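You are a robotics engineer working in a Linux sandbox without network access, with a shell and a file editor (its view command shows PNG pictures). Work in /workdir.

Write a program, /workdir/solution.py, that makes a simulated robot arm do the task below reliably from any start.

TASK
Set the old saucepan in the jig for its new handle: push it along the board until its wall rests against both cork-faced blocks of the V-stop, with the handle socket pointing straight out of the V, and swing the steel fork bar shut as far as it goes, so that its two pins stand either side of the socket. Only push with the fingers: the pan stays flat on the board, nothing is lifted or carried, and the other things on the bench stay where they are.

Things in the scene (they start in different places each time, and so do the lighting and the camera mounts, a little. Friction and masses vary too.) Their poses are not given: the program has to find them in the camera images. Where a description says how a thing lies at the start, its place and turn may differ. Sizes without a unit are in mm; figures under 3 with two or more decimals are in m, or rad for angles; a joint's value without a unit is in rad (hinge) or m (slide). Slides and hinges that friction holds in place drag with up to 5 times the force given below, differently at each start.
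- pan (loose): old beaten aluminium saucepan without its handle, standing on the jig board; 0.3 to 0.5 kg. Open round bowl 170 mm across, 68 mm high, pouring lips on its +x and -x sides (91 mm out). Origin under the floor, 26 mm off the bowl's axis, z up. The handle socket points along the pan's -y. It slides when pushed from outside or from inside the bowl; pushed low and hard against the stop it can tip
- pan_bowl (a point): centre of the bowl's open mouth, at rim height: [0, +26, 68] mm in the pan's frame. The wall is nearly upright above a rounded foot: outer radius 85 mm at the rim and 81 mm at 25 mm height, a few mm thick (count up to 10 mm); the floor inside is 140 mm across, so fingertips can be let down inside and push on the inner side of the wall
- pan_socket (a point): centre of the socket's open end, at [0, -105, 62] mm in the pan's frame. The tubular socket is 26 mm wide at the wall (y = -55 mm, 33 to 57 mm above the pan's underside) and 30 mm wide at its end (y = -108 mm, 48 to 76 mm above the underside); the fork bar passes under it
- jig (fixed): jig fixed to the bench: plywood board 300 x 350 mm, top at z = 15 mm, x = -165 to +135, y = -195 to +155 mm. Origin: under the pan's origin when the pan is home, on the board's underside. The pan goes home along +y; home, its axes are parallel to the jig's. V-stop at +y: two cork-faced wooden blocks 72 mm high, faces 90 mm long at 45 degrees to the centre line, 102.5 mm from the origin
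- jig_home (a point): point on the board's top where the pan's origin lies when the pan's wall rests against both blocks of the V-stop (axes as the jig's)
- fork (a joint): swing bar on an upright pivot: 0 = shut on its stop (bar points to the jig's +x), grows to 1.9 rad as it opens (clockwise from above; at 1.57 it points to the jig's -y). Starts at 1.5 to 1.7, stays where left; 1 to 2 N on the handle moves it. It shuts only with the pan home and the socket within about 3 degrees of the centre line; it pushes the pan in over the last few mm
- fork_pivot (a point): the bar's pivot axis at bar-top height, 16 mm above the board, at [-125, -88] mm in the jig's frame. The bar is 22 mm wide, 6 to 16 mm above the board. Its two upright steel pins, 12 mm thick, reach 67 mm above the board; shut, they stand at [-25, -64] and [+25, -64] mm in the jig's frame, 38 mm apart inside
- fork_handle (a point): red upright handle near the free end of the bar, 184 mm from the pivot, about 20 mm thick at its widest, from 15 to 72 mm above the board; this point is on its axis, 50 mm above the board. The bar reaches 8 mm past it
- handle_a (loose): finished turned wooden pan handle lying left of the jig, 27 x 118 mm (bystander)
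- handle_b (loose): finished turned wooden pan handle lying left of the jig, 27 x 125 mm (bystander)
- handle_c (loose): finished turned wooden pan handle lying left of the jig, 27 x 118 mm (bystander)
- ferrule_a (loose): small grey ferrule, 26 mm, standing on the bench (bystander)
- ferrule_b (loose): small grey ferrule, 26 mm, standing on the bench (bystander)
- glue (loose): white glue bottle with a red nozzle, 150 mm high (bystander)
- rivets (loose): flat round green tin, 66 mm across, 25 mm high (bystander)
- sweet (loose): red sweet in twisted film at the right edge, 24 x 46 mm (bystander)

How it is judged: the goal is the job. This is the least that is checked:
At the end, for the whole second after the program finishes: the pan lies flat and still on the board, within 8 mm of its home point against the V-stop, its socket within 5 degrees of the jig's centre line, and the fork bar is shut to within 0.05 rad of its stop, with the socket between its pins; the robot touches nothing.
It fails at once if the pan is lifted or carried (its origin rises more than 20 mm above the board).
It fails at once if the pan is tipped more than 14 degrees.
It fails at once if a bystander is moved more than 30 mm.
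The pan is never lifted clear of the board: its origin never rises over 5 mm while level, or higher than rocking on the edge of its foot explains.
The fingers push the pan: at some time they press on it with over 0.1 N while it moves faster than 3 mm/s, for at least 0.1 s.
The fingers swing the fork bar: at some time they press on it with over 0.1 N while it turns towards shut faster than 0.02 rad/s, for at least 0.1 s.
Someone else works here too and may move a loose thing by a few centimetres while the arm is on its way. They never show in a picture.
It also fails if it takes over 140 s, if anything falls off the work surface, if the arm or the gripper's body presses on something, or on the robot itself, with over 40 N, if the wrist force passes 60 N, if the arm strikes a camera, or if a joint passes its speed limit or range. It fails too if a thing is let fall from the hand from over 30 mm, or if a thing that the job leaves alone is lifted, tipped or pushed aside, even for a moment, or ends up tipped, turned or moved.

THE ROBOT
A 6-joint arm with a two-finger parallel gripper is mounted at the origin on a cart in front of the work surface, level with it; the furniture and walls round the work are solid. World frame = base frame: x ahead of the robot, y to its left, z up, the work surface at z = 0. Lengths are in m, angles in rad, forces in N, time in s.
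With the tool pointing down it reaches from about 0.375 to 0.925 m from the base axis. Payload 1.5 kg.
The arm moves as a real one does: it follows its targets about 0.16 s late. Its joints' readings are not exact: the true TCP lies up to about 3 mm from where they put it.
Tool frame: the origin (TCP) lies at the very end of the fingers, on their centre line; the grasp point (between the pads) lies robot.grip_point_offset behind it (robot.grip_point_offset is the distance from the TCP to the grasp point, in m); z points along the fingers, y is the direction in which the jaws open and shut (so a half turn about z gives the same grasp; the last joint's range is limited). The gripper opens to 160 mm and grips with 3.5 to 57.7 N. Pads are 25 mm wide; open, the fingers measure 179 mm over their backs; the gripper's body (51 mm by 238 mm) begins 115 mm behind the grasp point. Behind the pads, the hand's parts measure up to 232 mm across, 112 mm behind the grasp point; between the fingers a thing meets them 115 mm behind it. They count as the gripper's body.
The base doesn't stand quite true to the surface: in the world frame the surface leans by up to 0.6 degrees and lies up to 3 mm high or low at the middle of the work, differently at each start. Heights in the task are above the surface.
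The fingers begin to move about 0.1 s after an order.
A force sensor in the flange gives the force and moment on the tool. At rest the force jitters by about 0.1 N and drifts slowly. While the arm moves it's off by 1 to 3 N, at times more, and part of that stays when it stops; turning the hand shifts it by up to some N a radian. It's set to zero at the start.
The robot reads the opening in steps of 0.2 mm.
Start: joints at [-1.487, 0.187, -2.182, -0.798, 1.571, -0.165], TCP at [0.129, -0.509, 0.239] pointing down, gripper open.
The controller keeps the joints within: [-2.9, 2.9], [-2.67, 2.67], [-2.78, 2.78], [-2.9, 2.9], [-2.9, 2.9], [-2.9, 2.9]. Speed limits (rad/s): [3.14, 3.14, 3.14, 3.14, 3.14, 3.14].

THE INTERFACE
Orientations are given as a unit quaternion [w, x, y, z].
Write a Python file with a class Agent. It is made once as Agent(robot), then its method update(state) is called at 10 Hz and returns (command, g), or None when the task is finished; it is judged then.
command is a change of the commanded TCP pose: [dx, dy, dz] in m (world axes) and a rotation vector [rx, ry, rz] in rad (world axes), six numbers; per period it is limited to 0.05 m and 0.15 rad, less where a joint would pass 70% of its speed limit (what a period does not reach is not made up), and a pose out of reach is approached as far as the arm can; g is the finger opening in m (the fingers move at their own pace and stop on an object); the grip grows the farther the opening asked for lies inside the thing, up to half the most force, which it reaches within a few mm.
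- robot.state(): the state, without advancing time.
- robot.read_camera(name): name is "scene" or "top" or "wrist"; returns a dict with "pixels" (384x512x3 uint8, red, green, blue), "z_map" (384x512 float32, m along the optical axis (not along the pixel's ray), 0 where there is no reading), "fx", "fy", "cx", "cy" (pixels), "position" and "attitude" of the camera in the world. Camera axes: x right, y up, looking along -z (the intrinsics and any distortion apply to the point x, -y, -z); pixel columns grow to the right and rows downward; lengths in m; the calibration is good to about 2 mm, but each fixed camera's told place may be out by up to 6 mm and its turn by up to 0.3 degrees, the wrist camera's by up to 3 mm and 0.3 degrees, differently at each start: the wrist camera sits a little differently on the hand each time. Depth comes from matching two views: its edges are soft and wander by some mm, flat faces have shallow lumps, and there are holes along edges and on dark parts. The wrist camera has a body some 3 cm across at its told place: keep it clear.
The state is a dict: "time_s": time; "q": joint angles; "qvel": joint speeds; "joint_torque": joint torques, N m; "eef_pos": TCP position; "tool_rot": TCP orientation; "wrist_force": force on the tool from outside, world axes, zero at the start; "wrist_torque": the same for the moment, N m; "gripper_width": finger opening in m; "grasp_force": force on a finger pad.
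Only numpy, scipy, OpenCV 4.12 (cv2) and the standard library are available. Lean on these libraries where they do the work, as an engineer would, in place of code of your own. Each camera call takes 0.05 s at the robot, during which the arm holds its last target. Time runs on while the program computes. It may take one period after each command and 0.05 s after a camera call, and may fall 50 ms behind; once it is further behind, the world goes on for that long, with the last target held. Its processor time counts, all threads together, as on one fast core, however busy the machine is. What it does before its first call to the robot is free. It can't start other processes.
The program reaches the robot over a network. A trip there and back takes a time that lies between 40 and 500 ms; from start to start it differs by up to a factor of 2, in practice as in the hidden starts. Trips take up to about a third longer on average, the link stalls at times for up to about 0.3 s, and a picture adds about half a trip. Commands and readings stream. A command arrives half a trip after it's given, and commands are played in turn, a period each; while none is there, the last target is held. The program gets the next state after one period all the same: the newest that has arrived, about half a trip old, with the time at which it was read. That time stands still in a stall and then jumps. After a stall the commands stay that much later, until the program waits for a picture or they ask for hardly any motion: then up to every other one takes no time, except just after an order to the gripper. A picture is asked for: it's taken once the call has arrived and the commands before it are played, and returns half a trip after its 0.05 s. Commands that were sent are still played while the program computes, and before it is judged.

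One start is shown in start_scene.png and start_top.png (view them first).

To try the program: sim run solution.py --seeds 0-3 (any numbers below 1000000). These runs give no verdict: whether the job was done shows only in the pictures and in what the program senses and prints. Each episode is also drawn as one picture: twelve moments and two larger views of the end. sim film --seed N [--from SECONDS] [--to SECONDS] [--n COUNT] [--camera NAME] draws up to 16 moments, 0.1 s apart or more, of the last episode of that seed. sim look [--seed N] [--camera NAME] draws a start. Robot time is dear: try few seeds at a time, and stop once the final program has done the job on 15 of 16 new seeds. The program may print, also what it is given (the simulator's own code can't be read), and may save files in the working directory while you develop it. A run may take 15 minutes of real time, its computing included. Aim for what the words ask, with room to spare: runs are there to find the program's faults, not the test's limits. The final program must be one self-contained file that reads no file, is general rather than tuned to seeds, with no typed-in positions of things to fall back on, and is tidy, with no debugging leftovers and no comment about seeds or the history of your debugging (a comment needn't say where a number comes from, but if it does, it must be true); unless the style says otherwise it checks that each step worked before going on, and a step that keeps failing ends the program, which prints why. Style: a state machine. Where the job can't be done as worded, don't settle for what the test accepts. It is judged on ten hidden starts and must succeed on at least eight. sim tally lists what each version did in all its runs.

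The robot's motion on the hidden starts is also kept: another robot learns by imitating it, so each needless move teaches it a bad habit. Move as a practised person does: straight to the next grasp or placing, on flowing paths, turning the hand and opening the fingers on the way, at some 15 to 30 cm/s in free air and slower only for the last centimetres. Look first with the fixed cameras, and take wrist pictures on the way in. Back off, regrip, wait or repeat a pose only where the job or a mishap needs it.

View /workdir/start_scene.png

View /workdir/start_top.png

```bash
cd /workdir; ls -la; sim --help; sim run --help; sim look --help; sim film --help; nproc; python3 -c "import matplotlib; print('mpl')"
```

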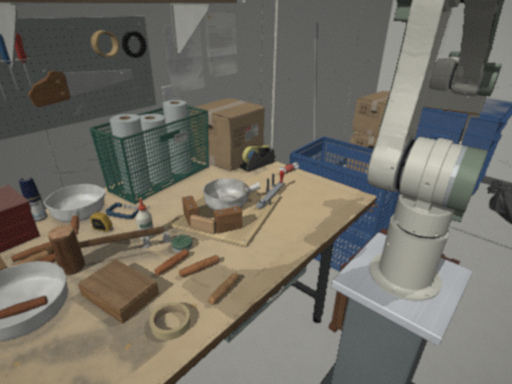

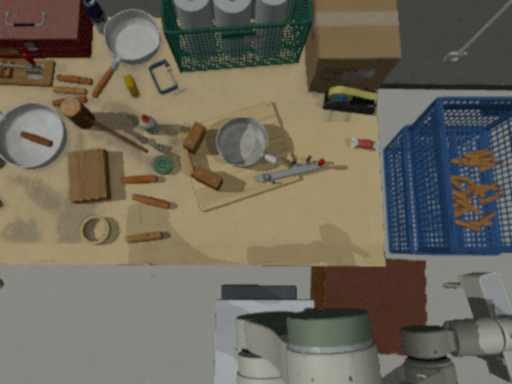

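```text
total 596
drwxr-xr-x  3 agent agent   4096 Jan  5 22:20 .
drwxr-xr-x 23 root  root    4096 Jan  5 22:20 ..
drwxr-xr-x  2 agent agent   4096 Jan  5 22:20 pics
-rw-r--r--  1 agent agent 292176 Jan  1  1970 start_scene.png
-rw-r--r--  1 agent agent 302904 Jan  1  1970 start_top.png
usage: sim [-h] {run,look,film,tally} ...

positional arguments:
  {run,look,film,tally}

options:
  -h, --help            show this help message and exit
usage: sim run [-h] [--seeds SEEDS] [--film] program

positional arguments:
  program

options:
  -h, --help     show this help message and exit
  --seeds SEEDS
  --film
usage: sim look [-h] [--seed SEED] [--camera CAMERA]

options:
  -h, --help       show this help message and exit
  --seed SEED
  --camera CAMERA
usage: sim film [-h] [--seed SEED] [--from START] [--to STOP] [--n N]
                [--camera CAMERA]

options:
  -h, --help       show this help message and exit
  --seed SEED
  --from START
  --to STOP
  --n N
  --camera CAMERA
4
Traceback (most recent call last):
  File "<string>", line 1, in <module>
    import matplotlib; print('mpl')
    ^^^^^^^^^^^^^^^^^
ModuleNotFoundError: No module named 'matplotlib'
```

```bash
cd /workdir; mkdir -p data; cat > grab.py <<'E'
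import numpy as np, pickle, os, time
class Agent:
    def __init__(s, robot):
        s.r=robot
    def update(s, st):
        d={n:s.r.read_camera(n) for n in ("top","scene","wrist")}
        d['top2']=s.r.read_camera('top')
        d['state']=st
        n=len(os.listdir('data'))
        k=int(abs(d['top']['position'][0])*1e7)%100000
        pickle.dump(d,open(f'data/s{k}.pkl','wb'))
        print(k, st, s.r.state()['time_s'], s.r.grip_point_offset, [x for x in dir(s.r) if x[0]!='_'])
        for n in ("top","scene","wrist"): print(n,{a:b for a,b in d[n].items() if a not in('pixels','z_map')})
        return None
E
time sim run grab.py --seeds 0-7; ls data pics
```

```text
seed 0: ran (3.17 s)
  peaks (forces smoothed over 0.04 s; joint_speed as a share of its limit): {'wrist_N': 0.06, 'joint_speed': 0.0}
  printed:
    46103 {'time_s': 0.0, 'q': array([-1.48718124,  0.19241084, -2.18157512, -0.79189049,  1.57084472,
           -0.16520426]), 'qvel': array([ 0.00156716, -0.00085598, -0.00260261, -0.00099295, -0.00266614,
           -0.00015127]), 'joint_torque': array([-2.67073560e-02, -3.12633598e+01,  2.16872540e+01, -5.04484908e+00,
           -1.91817789e-02,  2.69611829e-02]), 'eef_pos': array([ 0.12910717, -0.50663267,  0.23449059]), 'tool_rot': array([-0.00417082,  0.78937311, -0.61388776, -0.00381079]), 'wrist_force': array([0., 0., 0.]), 'wrist_torque': array([-2.95309417e-05, -4.15509784e-04,  2.51346190e-04]), 'grasp_force': 0.0, 'gripper_width': 0.16006} 1.7 0.0115 ['MotionError', 'grip_point_offset', 'read_camera', 'state']
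    top {'fx': 415.1411084978418, 'fy': 415.1411084978418, 'cx': 251.63755448430825, 'cy': 182.75086313573152, 'position': array([0.27461032, 0.07067317, 1.3678599 ]), 'attitude': array([-0.70164265, -0.07368259,  0.07082436,  0.70516124])}
    scene {'fx': 340.81646432807804, 'fy': 340.81646432807804, 'cx': 257.07063612139325, 'cy': 195.87877932827615, 'position': array([-0.15052436,  0.86113174,  0.69994403]), 'attitude': array([-0.27671122, -0.17145476,  0.46345683,  0.82416135])}
    wrist {'fx': 290.41957595592964, 'fy': 290.41957595592964, 'cx': 257.41925089802555, 'cy': 191.55454183270328, 'position': array([ 0.13864901, -0.57947198,  0.43313854]), 'attitude': array([-0.12318477,  0.01325803, -0.11619457,  0.9854687 ])}
seed 1: ran (4.14 s)
  peaks (forces smoothed over 0.04 s; joint_speed as a share of its limit): {'wrist_N': 0.12, 'joint_speed': 0.0}
  printed:
    54234 {'time_s': 0.0, 'q': array([-1.48727889,  0.18706808, -2.18969003, -0.79188095,  1.57077691,
           -0.16519777]), 'qvel': array([-0.00074876,  0.00123785, -0.00379098,  0.00120247,  0.00353382,
            0.00294214]), 'joint_torque': array([  0.3272879 , -34.26105217,  19.73498586,  -5.058427  ,
             0.07000166,   0.06269769]), 'eef_pos': array([ 0.12873496, -0.5030137 ,  0.23370779]), 'tool_rot': array([-0.00517081,  0.7893343 , -0.61392329, -0.00477802]), 'wrist_force': array([0., 0., 0.]), 'wrist_torque': array([0.00481599, 0.00321048, 0.00181472]), 'grasp_force': 0.0, 'gripper_width': 0.16006} 2.6083 0.0115 ['MotionError', 'grip_point_offset', 'read_camera', 'state']
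    top {'fx': 415.1411084978418, 'fy': 415.1411084978418, 'cx': 251.63755448430825, 'cy': 182.75086313573152, 'position': array([0.28542344, 0.06834131, 1.36252578]), 'attitude': array([-0.69789104, -0.05880229,  0.06280445,  0.71101757])}
    scene {'fx': 340.81646432807804, 'fy': 340.81646432807804, 'cx': 257.07063612139325, 'cy': 195.87877932827615, 'position': array([-0.12869615,  0.88378161,  0.70025554]), 'attitude': array([-0.29990221, -0.16892292,  0.46330178,  0.81662426])}
    wrist {'fx': 290.41957595592964, 'fy': 290.41957595592964, 'cx': 257.41925089802555, 'cy': 191.55454183270328, 'position': array([ 0.13832585, -0.57635042,  0.43217824]), 'attitude': array([-0.12314008,  0.01322707, -0.11757239,  0.98531127])}
seed 2: ran (3.46 s)
  peaks (forces smoothed over 0.04 s; joint_speed as a share of its limit): {'wrist_N': 0.12, 'joint_speed': 0.0}
  printed:
    79779 {'time_s': 0.0, 'q': array([-1.48715973,  0.1870673 , -2.18973665, -0.79186998,  1.57086127,
           -0.16519638]), 'qvel': array([-0.00149897, -0.00107105,  0.0013593 ,  0.00159608,  0.00191108,
           -0.00245955]), 'joint_torque': array([-1.05961300e-01, -3.40370330e+01,  1.98127565e+01, -5.07837744e+00,
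           -2.06861691e-02, -4.99948871e-02]), 'eef_pos': array([ 0.12881576, -0.50296935,  0.23368574]), 'tool_rot': array([-0.00521999,  0.7893701 , -0.61387692, -0.00476656]), 'wrist_force': array([0., 0., 0.]), 'wrist_torque': array([-7.39309822e-05,  6.99658807e-04,  5.27608125e-04]), 'grasp_force': 0.0, 'gripper_width': 0.16006} 1.9583 0.0115 ['MotionError', 'grip_point_offset', 'read_camera', 'state']
    top {'fx': 415.1411084978418, 'fy': 415.1411084978418, 'cx': 251.63755448430825, 'cy': 182.75086313573152, 'position': array([0.25797793, 0.05043473, 1.38833726]), 'attitude': array([-0.69271165, -0.0755523 ,  0.06665212,  0.71414279])}
    scene {'fx': 340.81646432807804, 'fy': 340.81646432807804, 'cx': 257.07063612139325, 'cy': 195.87877932827615, 'position': array([-0.15654805,  0.85983719,  0.70503199]), 'attitude': array([-0.29495172, -0.16881205,  0.46182381,  0.81928307])}
    wrist {'fx': 290.41957595592964, 'fy': 290.41957595592964, 'cx': 257.41925089802555, 'cy': 191.55454183270328, 'position': array([ 0.13839804, -0.57631446,  0.43215381]), 'attitude': array([-0.12320198,  0.01318962, -0.11759852,  0.98530092])}
seed 3: ran (3.38 s)
  peaks (forces smoothed over 0.04 s; joint_speed as a share of its limit): {'wrist_N': 0.41, 'joint_speed': 0.0}
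  printed:
    19540 {'time_s': 0.0, 'q': array([-1.48711497,  0.1923154 , -2.18952888, -0.79188155,  1.57088024,
           -0.16519911]), 'qvel': array([-0.00207826,  0.0010937 ,  0.0016835 ,  0.00061471, -0.00163699,
           -0.00198221]), 'joint_torque': array([-3.34157775e-01, -3.13734422e+01,  1.95570298e+01, -5.07627210e+00,
           -1.46934267e-03, -9.62667386e-03]), 'eef_pos': array([ 0.12880577, -0.50251357,  0.23109223]), 'tool_rot': array([-0.00707516,  0.78936805, -0.61384546, -0.00646365]), 'wrist_force': array([0., 0., 0.]), 'wrist_torque': array([-0.00379137,  0.00059383,  0.00289025]), 'grasp_force': 0.0, 'gripper_width': 0.16006} 1.9167 0.0115 ['MotionError', 'grip_point_offset', 'read_camera', 'state']
    top {'fx': 415.1411084978418, 'fy': 415.1411084978418, 'cx': 251.63755448430825, 'cy': 182.75086313573152, 'position': array([0.26195404, 0.05566656, 1.379389  ]), 'attitude': array([-0.69906496, -0.07208153,  0.06721504,  0.70823341])}
    scene {'fx': 340.81646432807804, 'fy': 340.81646432807804, 'cx': 257.07063612139325, 'cy': 195.87877932827615, 'position': array([-0.15272186,  0.87437094,  0.69876461]), 'attitude': array([-0.30366724, -0.16851563,  0.46866442,  0.81224525])}
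    wrist {'fx': 290.41957595592964, 'fy': 290.41957595592964, 'cx': 257.41925089802555, 'cy': 191.55454183270328, 'position': array([ 0.13847133, -0.5768311 ,  0.4289744 ]), 'attitude': array([-0.12323455,  0.01307341, -0.12030127,  0.98497205])}
seed 4: ran (4.04 s)
  peaks (forces smoothed over 0.04 s; joint_speed as a share of its limit): {'wrist_N': 0.11, 'joint_speed': 0.0}
  printed:
    43231 {'time_s': 0.0, 'q': array([-1.48726455,  0.18706824, -2.18967868, -0.7919227 ,  1.57078242,
           -0.16519892]), 'qvel': array([-0.00040001,  0.00135929, -0.001505  ,  0.00040497, -0.00150724,
            0.00082207]), 'joint_torque': array([  0.25097893, -34.43354145,  19.65860719,  -5.03996633,
            -0.05836103,  -0.0369711 ]), 'eef_pos': array([ 0.12874515, -0.50302915,  0.23372109]), 'tool_rot': array([-0.00515318,  0.78933919, -0.6139173 , -0.00475808]), 'wrist_force': array([0., 0., 0.]), 'wrist_torque': array([ 0.00067256, -0.00125791,  0.00588639]), 'grasp_force': 0.0, 'gripper_width': 0.16006} 2.525 0.0115 ['MotionError', 'grip_point_offset', 'read_camera', 'state']
    top {'fx': 415.1411084978418, 'fy': 415.1411084978418, 'cx': 251.63755448430825, 'cy': 182.75086313573152, 'position': array([0.28432314, 0.0682001 , 1.36162251]), 'attitude': array([-0.67711344, -0.0696443 ,  0.07222566,  0.72900652])}
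    scene {'fx': 340.81646432807804, 'fy': 340.81646432807804, 'cx': 257.07063612139325, 'cy': 195.87877932827615, 'position': array([-0.13503272,  0.88847184,  0.72245392]), 'attitude': array([-0.29833216, -0.16074649,  0.46279891,  0.81913104])}
    wrist {'fx': 290.41957595592964, 'fy': 290.41957595592964, 'cx': 257.41925089802555, 'cy': 191.55454183270328, 'position': array([ 0.13833381, -0.57635722,  0.43219675]), 'attitude': array([-0.12314725,  0.01322636, -0.11754428,  0.98531374])}
seed 5: ran (4.25 s)
  peaks (forces smoothed over 0.04 s; joint_speed as a share of its limit): {'wrist_N': 0.04, 'joint_speed': 0.0}
  printed:
    10177 {'time_s': 0.0, 'q': array([-1.48716821,  0.18701563, -2.18158238, -0.79182501,  1.57085695,
           -0.1652028 ]), 'qvel': array([ 0.00113569,  0.00357117, -0.00112239, -0.00307303,  0.00084381,
            0.00011935]), 'joint_torque': array([-8.11054418e-02, -3.37921449e+01,  2.17377096e+01, -5.03651711e+00,
           -9.65434523e-02,  3.14007263e-02]), 'eef_pos': array([ 0.12916203, -0.50716635,  0.23725753]), 'tool_rot': array([-0.00221802,  0.78938576, -0.61389022, -0.00200286]), 'wrist_force': array([0., 0., 0.]), 'wrist_torque': array([-0.00566501, -0.00199245, -0.0004833 ]), 'grasp_force': 0.0, 'gripper_width': 0.16006} 2.7333 0.0115 ['MotionError', 'grip_point_offset', 'read_camera', 'state']
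    top {'fx': 415.1411084978418, 'fy': 415.1411084978418, 'cx': 251.63755448430825, 'cy': 182.75086313573152, 'position': array([0.25101778, 0.05407071, 1.38636698]), 'attitude': array([-0.68956547, -0.07755113,  0.07182903,  0.71646764])}
    scene {'fx': 340.81646432807804, 'fy': 340.81646432807804, 'cx': 257.07063612139325, 'cy': 195.87877932827615, 'position': array([-0.14361444,  0.88668595,  0.70032971]), 'attitude': array([-0.29255344, -0.17962371,  0.47165984,  0.81220983])}
    wrist {'fx': 290.41957595592964, 'fy': 290.41957595592964, 'cx': 257.41925089802555, 'cy': 191.55454183270328, 'position': array([ 0.1386143 , -0.57894767,  0.43630877]), 'attitude': array([-0.12318256,  0.01335971, -0.11354419,  0.98577649])}
seed 6: ran (3.52 s)
  peaks (forces smoothed over 0.04 s; joint_speed as a share of its limit): {'wrist_N': 0.12, 'joint_speed': 0.0}
  printed:
    84494 {'time_s': 0.0, 'q': array([-1.48726089,  0.18706518, -2.1897051 , -0.79187645,  1.57074655,
           -0.16519658]), 'qvel': array([-0.00217363,  0.00331872, -0.00102863, -0.00094277, -0.00096857,
            0.00118622]), 'joint_torque': array([ 2.07698554e-01, -3.42866786e+01,  1.97308831e+01, -4.98321451e+00,
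            6.45563149e-02,  3.00894748e-02]), 'eef_pos': array([ 0.12873496, -0.50300335,  0.23370182]), 'tool_rot': array([-0.00516661,  0.78933948, -0.61391653, -0.00479488]), 'wrist_force': array([0., 0., 0.]), 'wrist_torque': array([ 0.00070069, -0.00379112,  0.00261411]), 'grasp_force': 0.0, 'gripper_width': 0.16006} 2.05 0.0115 ['MotionError', 'grip_point_offset', 'read_camera', 'state']
    top {'fx': 415.1411084978418, 'fy': 415.1411084978418, 'cx': 251.63755448430825, 'cy': 182.75086313573152, 'position': array([0.26844949, 0.04484523, 1.39237616]), 'attitude': array([ 0.71210659,  0.06824567, -0.06507025, -0.69571014])}
    scene {'fx': 340.81646432807804, 'fy': 340.81646432807804, 'cx': 257.07063612139325, 'cy': 195.87877932827615, 'position': array([-0.12776313,  0.89163041,  0.72659229]), 'attitude': array([-0.28467673, -0.17042261,  0.46442384,  0.82111253])}
    wrist {'fx': 290.41957595592964, 'fy': 290.41957595592964, 'cx': 257.41925089802555, 'cy': 191.55454183270328, 'position': array([ 0.13833497, -0.57634229,  0.43216901]), 'attitude': array([-0.1231483 ,  0.01324173, -0.11758228,  0.98530887])}
seed 7: ran (3.78 s)
  peaks (forces smoothed over 0.04 s; joint_speed as a share of its limit): {'wrist_N': 0.12, 'joint_speed': 0.0}
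  printed:
    91084 {'time_s': 0.0, 'q': array([-1.48713543,  0.18706725, -2.18974523, -0.79187355,  1.57085723,
           -0.16520153]), 'qvel': array([-0.00177673,  0.00056224, -0.00066939,  0.00085507,  0.00227262,
           -0.00219553]), 'joint_torque': array([ -0.22342927, -33.97994271,  19.76972466,  -4.92502133,
            -0.08046147,  -0.09370983]), 'eef_pos': array([ 0.12882659, -0.50296288,  0.23368277]), 'tool_rot': array([-0.0052204 ,  0.78937914, -0.61386527, -0.00476977]), 'wrist_force': array([0., 0., 0.]), 'wrist_torque': array([ 0.00446754, -0.0015572 , -0.0041249 ]), 'grasp_force': 0.0, 'gripper_width': 0.16006} 2.2667 0.0115 ['MotionError', 'grip_point_offset', 'read_camera', 'state']
    top {'fx': 415.1411084978418, 'fy': 415.1411084978418, 'cx': 251.63755448430825, 'cy': 182.75086313573152, 'position': array([0.26910841, 0.0654979 , 1.35757548]), 'attitude': array([-0.69883387, -0.06193278,  0.07455378,  0.70868701])}
    scene {'fx': 340.81646432807804, 'fy': 340.81646432807804, 'cx': 257.07063612139325, 'cy': 195.87877932827615, 'position': array([-0.16781976,  0.8660611 ,  0.69433842]), 'attitude': array([-0.28979112, -0.18164045,  0.47404383,  0.81136323])}
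    wrist {'fx': 290.41957595592964, 'fy': 290.41957595592964, 'cx': 257.41925089802555, 'cy': 191.55454183270328, 'position': array([ 0.13841044, -0.57631325,  0.43215216]), 'attitude': array([-0.12321534,  0.01319518, -0.11760162,  0.9852988 ])}
8 run
data:
s10177.pkl
s19540.pkl
s43231.pkl
s46103.pkl
s54234.pkl
s79779.pkl
s84494.pkl
s91084.pkl

pics:

real	0m27.939s
user	0m0.047s
sys	0m0.004s
```

```bash
cd /workdir; i=0; for k in 46103 54234 79779 19540 43231 10177 84494 91084; do mv data/s$k.pkl data/start$i.pkl; i=$((i+1)); done
cat > u.py <<'E'
import numpy as np, cv2, pickle
from scipy.spatial.transform import Rotation as Rot
def R(q): return Rot.from_quat(np.roll(q,-1)).as_matrix()
def cloud(c):
    v,u=np.mgrid[:384,:512]; z=c['z_map']
    p=np.stack([(u-c['cx'])/c['fx']*z,-(v-c['cy'])/c['fy']*z,-z],-1)
    P=p@R(c['attitude']).T+c['position']; P[z<=0]=np.nan
    return P
def load(i): return pickle.load(open(f'data/start{i}.pkl','rb'))
def hcol(z,lo=-0.01,hi=0.11):
    im=cv2.applyColorMap(np.clip(np.nan_to_num((z-lo)/(hi-lo))*255,0,255).astype(np.uint8),cv2.COLORMAP_TURBO); im[np.isnan(z)]=0
    return im
E
cat > v1.py <<'E'
from u import *
rows=[]
for i in range(8):
    c=load(i)['top']; P=cloud(c)
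    sl=np.s_[70:240,150:380]
    a=cv2.resize(c['pixels'][sl][...,::-1],None,fx=2.2,fy=2.2,interpolation=cv2.INTER_CUBIC)
    b=cv2.resize(hcol(P[...,2])[sl],None,fx=2.2,fy=2.2,interpolation=cv2.INTER_NEAREST)
    rows.append(np.hstack([a,b]))
cv2.imwrite('pics/a.png',np.vstack([np.hstack(rows[i:i+2]) for i in range(0,8,2)]))
d=load(0);s=d['state'];c=d['wrist'];T=R(s['tool_rot'])
print(T);print(T.T@(c['position']-s['eef_pos']));print(T.T@R(c['attitude']))
cv2.imwrite('pics/b.png',np.hstack([c['pixels'][...,::-1],hcol(c['z_map'],0,1)]))
E
python3 v1.py; ls . pics
```

View /workdir/pics/a.png

View /workdir/pics/b.png

```text
[[ 2.46254594e-01 -9.69204763e-01 -8.95438403e-04]
 [-9.69141187e-01 -2.46248846e-01  1.12634677e-02]
 [-1.11371072e-02 -1.90587441e-03 -9.99936164e-01]]
[ 0.07072893  0.00831    -0.19946424]
[[-3.83434648e-04  9.75175866e-01  2.21431441e-01]
 [ 9.99999750e-01  2.42277324e-04  6.64637108e-04]
 [ 5.94490250e-04  2.21431641e-01 -9.75175715e-01]]
.:
data
grab.py
pics
start_scene.png
start_top.png
u.py
v1.py

pics:
a.png
b.png
```

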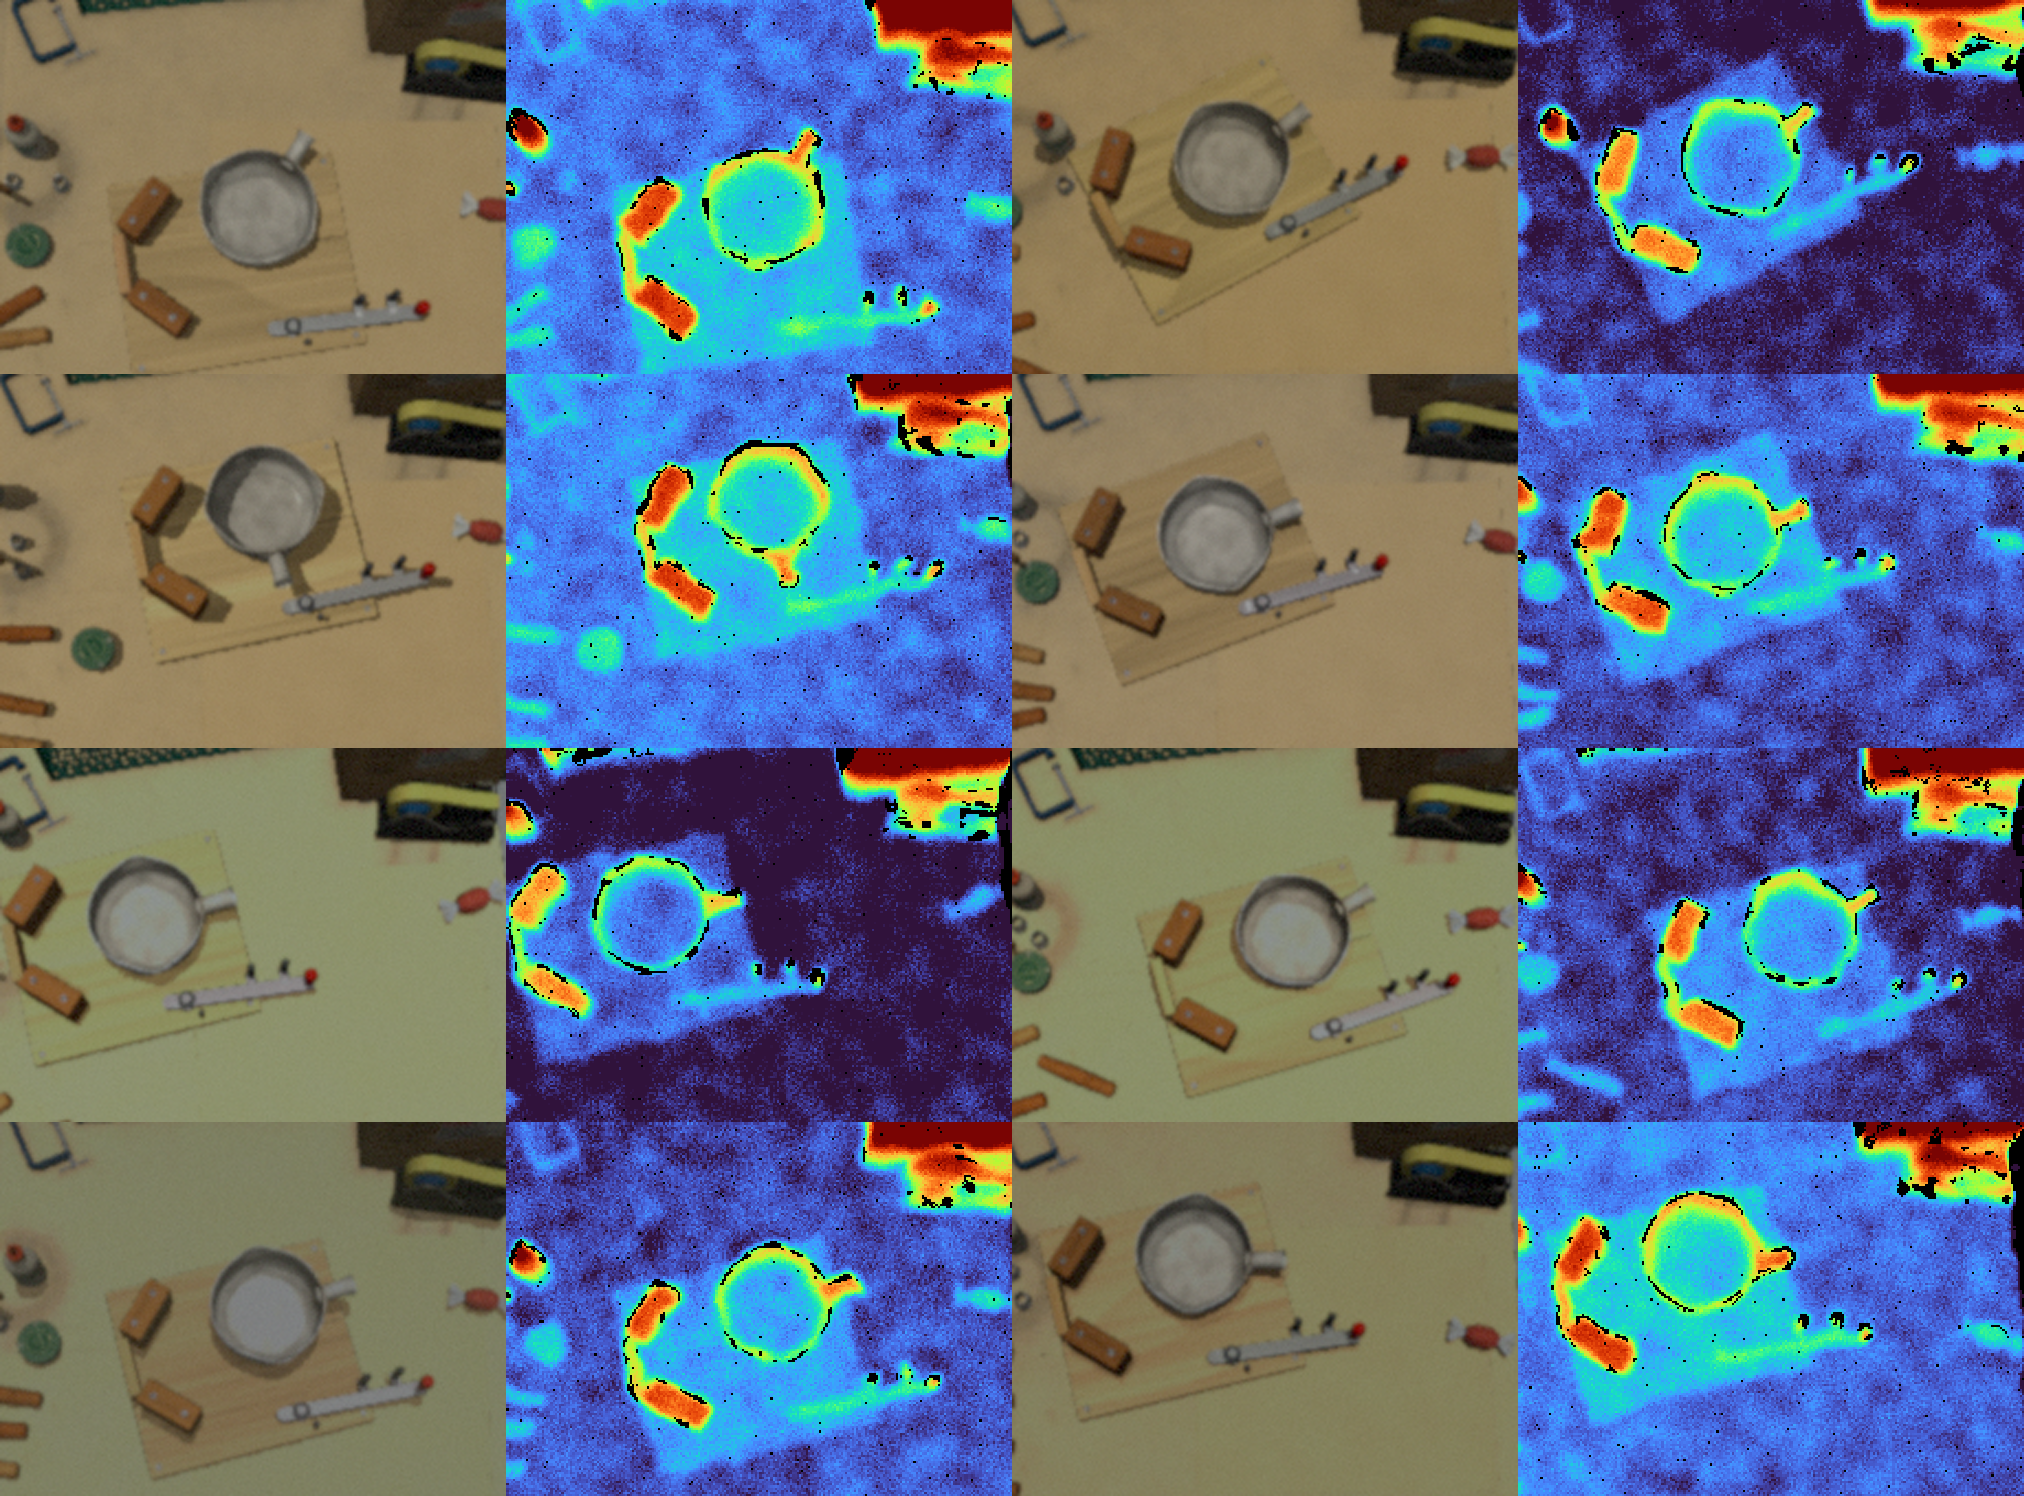

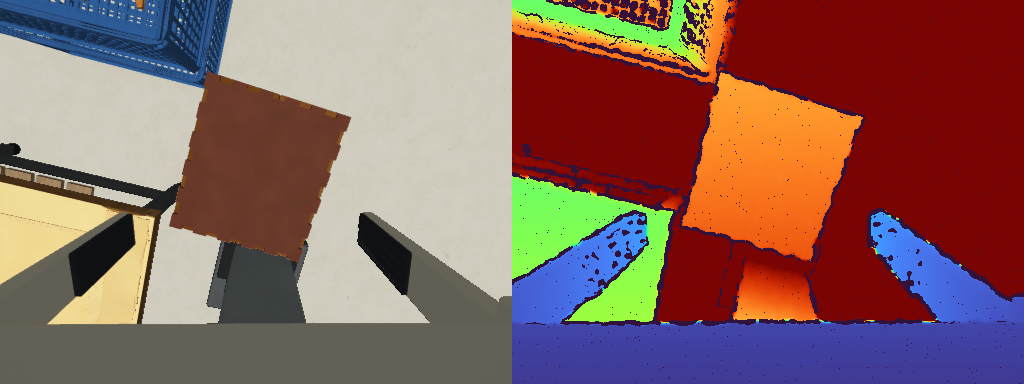

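```bash
cd /workdir; sim look --seed 10 --camera top; ls . pics; sim tally
```

```text
picture: /workdir/pics/look_1.png
.:
data
grab.py
pics
start_scene.png
start_top.png
u.py
v1.py

pics:
a.png
b.png
look_1.png
version 1, grab.py: 8 runs, on seeds 0-7; peak wrist force 0 N, highest fall 0 mm, largest shift of a thing to be left alone 0 mm
The program as it stands hasn't run.
```

```bash
cd /workdir; for s in $(seq 11 45); do sim look --seed $s --camera top >/dev/null; done; python3 -c "
import cv2,numpy as np
ims=[cv2.imread(f'pics/look_{i}.png') for i in range(1,37)]
print(ims[0].shape); k=ims[0].shape[1]/512
o=[]
for i,m in enumerate(ims):
    m=cv2.resize(m[int(60*k):int(250*k),int(140*k):int(380*k)],(330,261),interpolation=cv2.INTER_CUBIC); cv2.putText(m,str(i+10),(5,250),0,0.7,(255,255,255),2);o.append(m)
cv2.imwrite('pics/a.png',np.vstack([np.hstack(o[i:i+6]) for i in range(0,36,6)]))"
```

View /workdir/pics/a.png

```text
(384, 512, 3)
```

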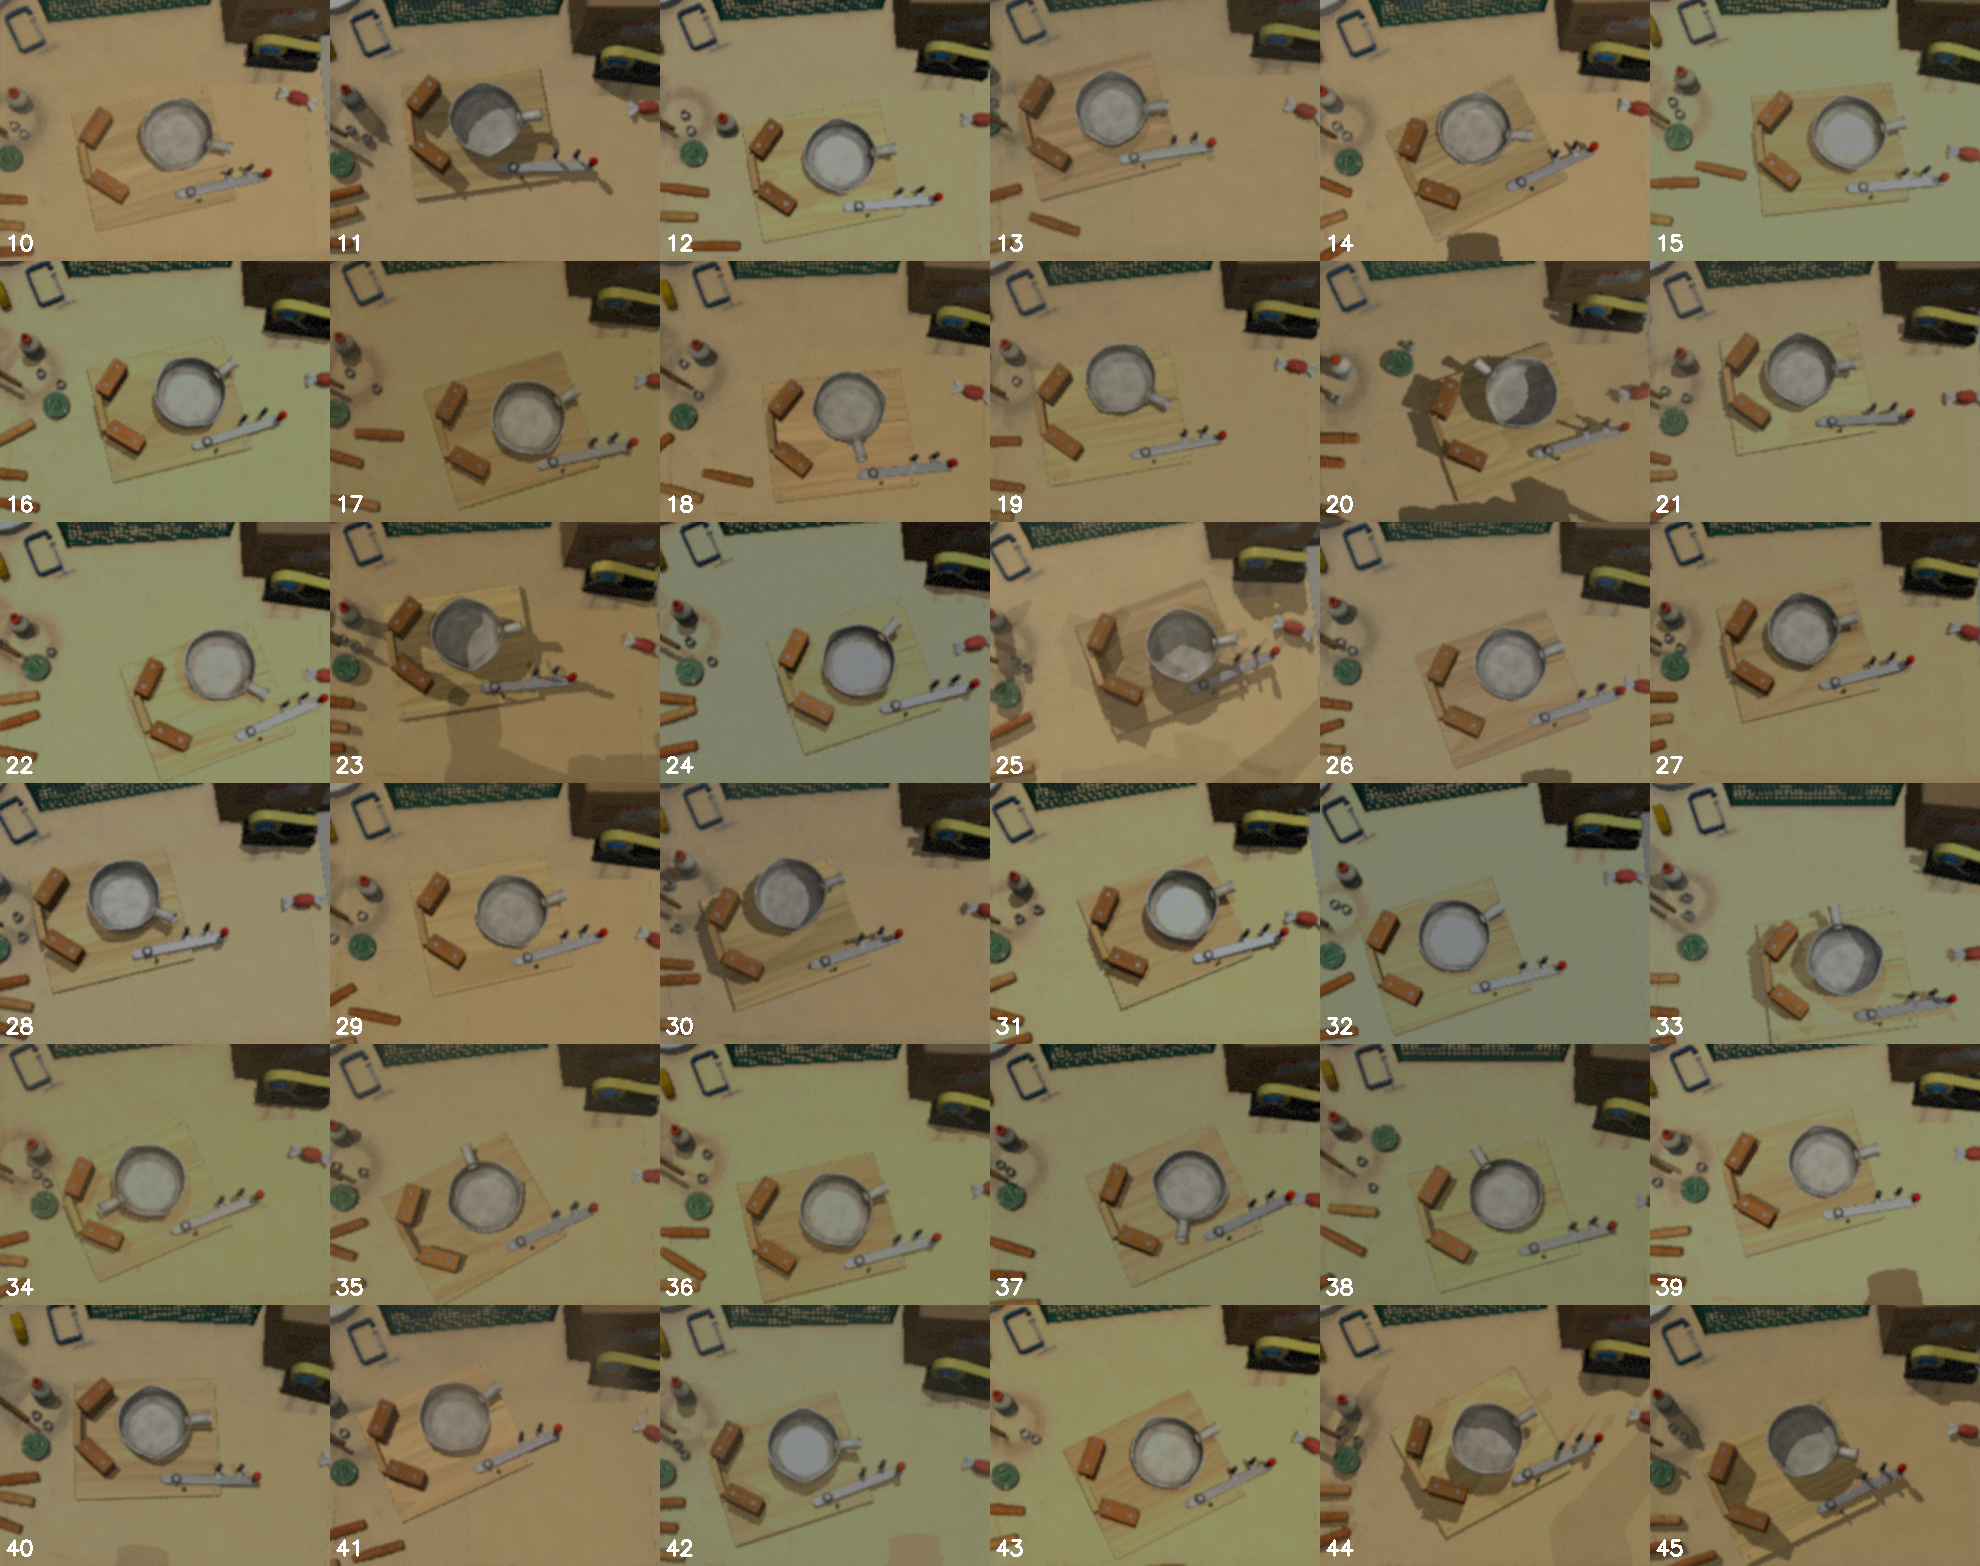

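```bash
cd /workdir; rm pics/look_*; cat > coarse.py <<'E'
import numpy as np, cv2
from scipy.spatial.transform import Rotation as Rot
def R(q): return Rot.from_quat(np.roll(q,-1)).as_matrix()
def rot2(a): return np.array([[np.cos(a),-np.sin(a)],[np.sin(a),np.cos(a)]])
def cloud(c):
    v,u=np.mgrid[:384,:512]; z=c['z_map']
    p=np.stack([(u-c['cx'])/c['fx']*z,-(v-c['cy'])/c['fy']*z,-z],-1)
    P=p@R(c['attitude']).T+c['position']; P[z<=0]=np.nan
    return P
def hmap(c):
    P=cloud(c).reshape(-1,3); P=P[(P[:,0]>0.3)&(P[:,0]<1.0)&(abs(P[:,1])<0.55)]
    z0=np.median(P[abs(P[:,2])<0.03,2]); o=c['position']
    P=o+(P-o)*o[2]/(o[2]-z0)
    ij=np.floor((P[:,:2]-[0.25,-0.6])/0.005).astype(int)
    H=np.zeros((160,240),np.float32); np.maximum.at(H,(ij[:,0],ij[:,1]),P[:,2].astype(np.float32))
    return H
def jig(H):
    g=np.stack(np.mgrid[-40:41,-40:41],-1)*0.005; best=[]
    for a in np.radians(np.arange(-180,180,3)):
        p=g@rot2(a); x,y=p[...,0],p[...,1]
        n=(abs(x)+y)/2**.5; t=(y-abs(x))/2**.5
        blk=(n>.1025)&(n<.1425)&(abs(t-.018)<.045)
        m=(n>.085)&(n<.16)&(abs(t-.008)<.055)
        S=cv2.matchTemplate(np.clip(H,0,.15),np.where(blk,.087,.015).astype(np.float32),cv2.TM_SQDIFF,mask=m.astype(np.float32))/m.sum()
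        i=np.unravel_index(S.argmin(),S.shape); best.append((S[i]**.5,.25+(i[0]+40.5)*.005,-.6+(i[1]+40.5)*.005,a))
    return min(best)
E
cat > v2.py <<'E'
from u import *
from coarse import *
o=[]
for i in range(8):
    H=hmap(load(i)['top']); j=jig(H); print(np.round(j,3))
    if i<2:
        m=cv2.resize(hcol(H,0,0.3)[::-1,::-1],None,fx=4,fy=4,interpolation=cv2.INTER_NEAREST)
        for x in np.arange(.3,1.05,.1): r=int((1.05-x)*800); cv2.line(m,(0,r),(960,r),(255,255,255)); cv2.putText(m,f'{x:.1f}',(0,r),0,.5,(255,255,255))
        for y in np.arange(-.5,.6,.1): r=int((.6-y)*800); cv2.line(m,(r,0),(r,640),(255,255,255)); cv2.putText(m,f'{y:.1f}',(r,630),0,.5,(255,255,255))
        o.append(m)
cv2.imwrite('pics/a.png',np.hstack(o))
E
python3 v2.py
```

View /workdir/pics/a.png

```text
[0.021 0.548 0.083 0.157]
[0.02  0.622 0.118 0.471]
[0.021 0.672 0.047 0.209]
[0.023 0.648 0.148 0.314]
[0.021 0.663 0.218 0.157]
[0.021 0.598 0.033 0.314]
[0.02  0.568 0.057 0.314]
[0.022 0.658 0.163 0.262]
```

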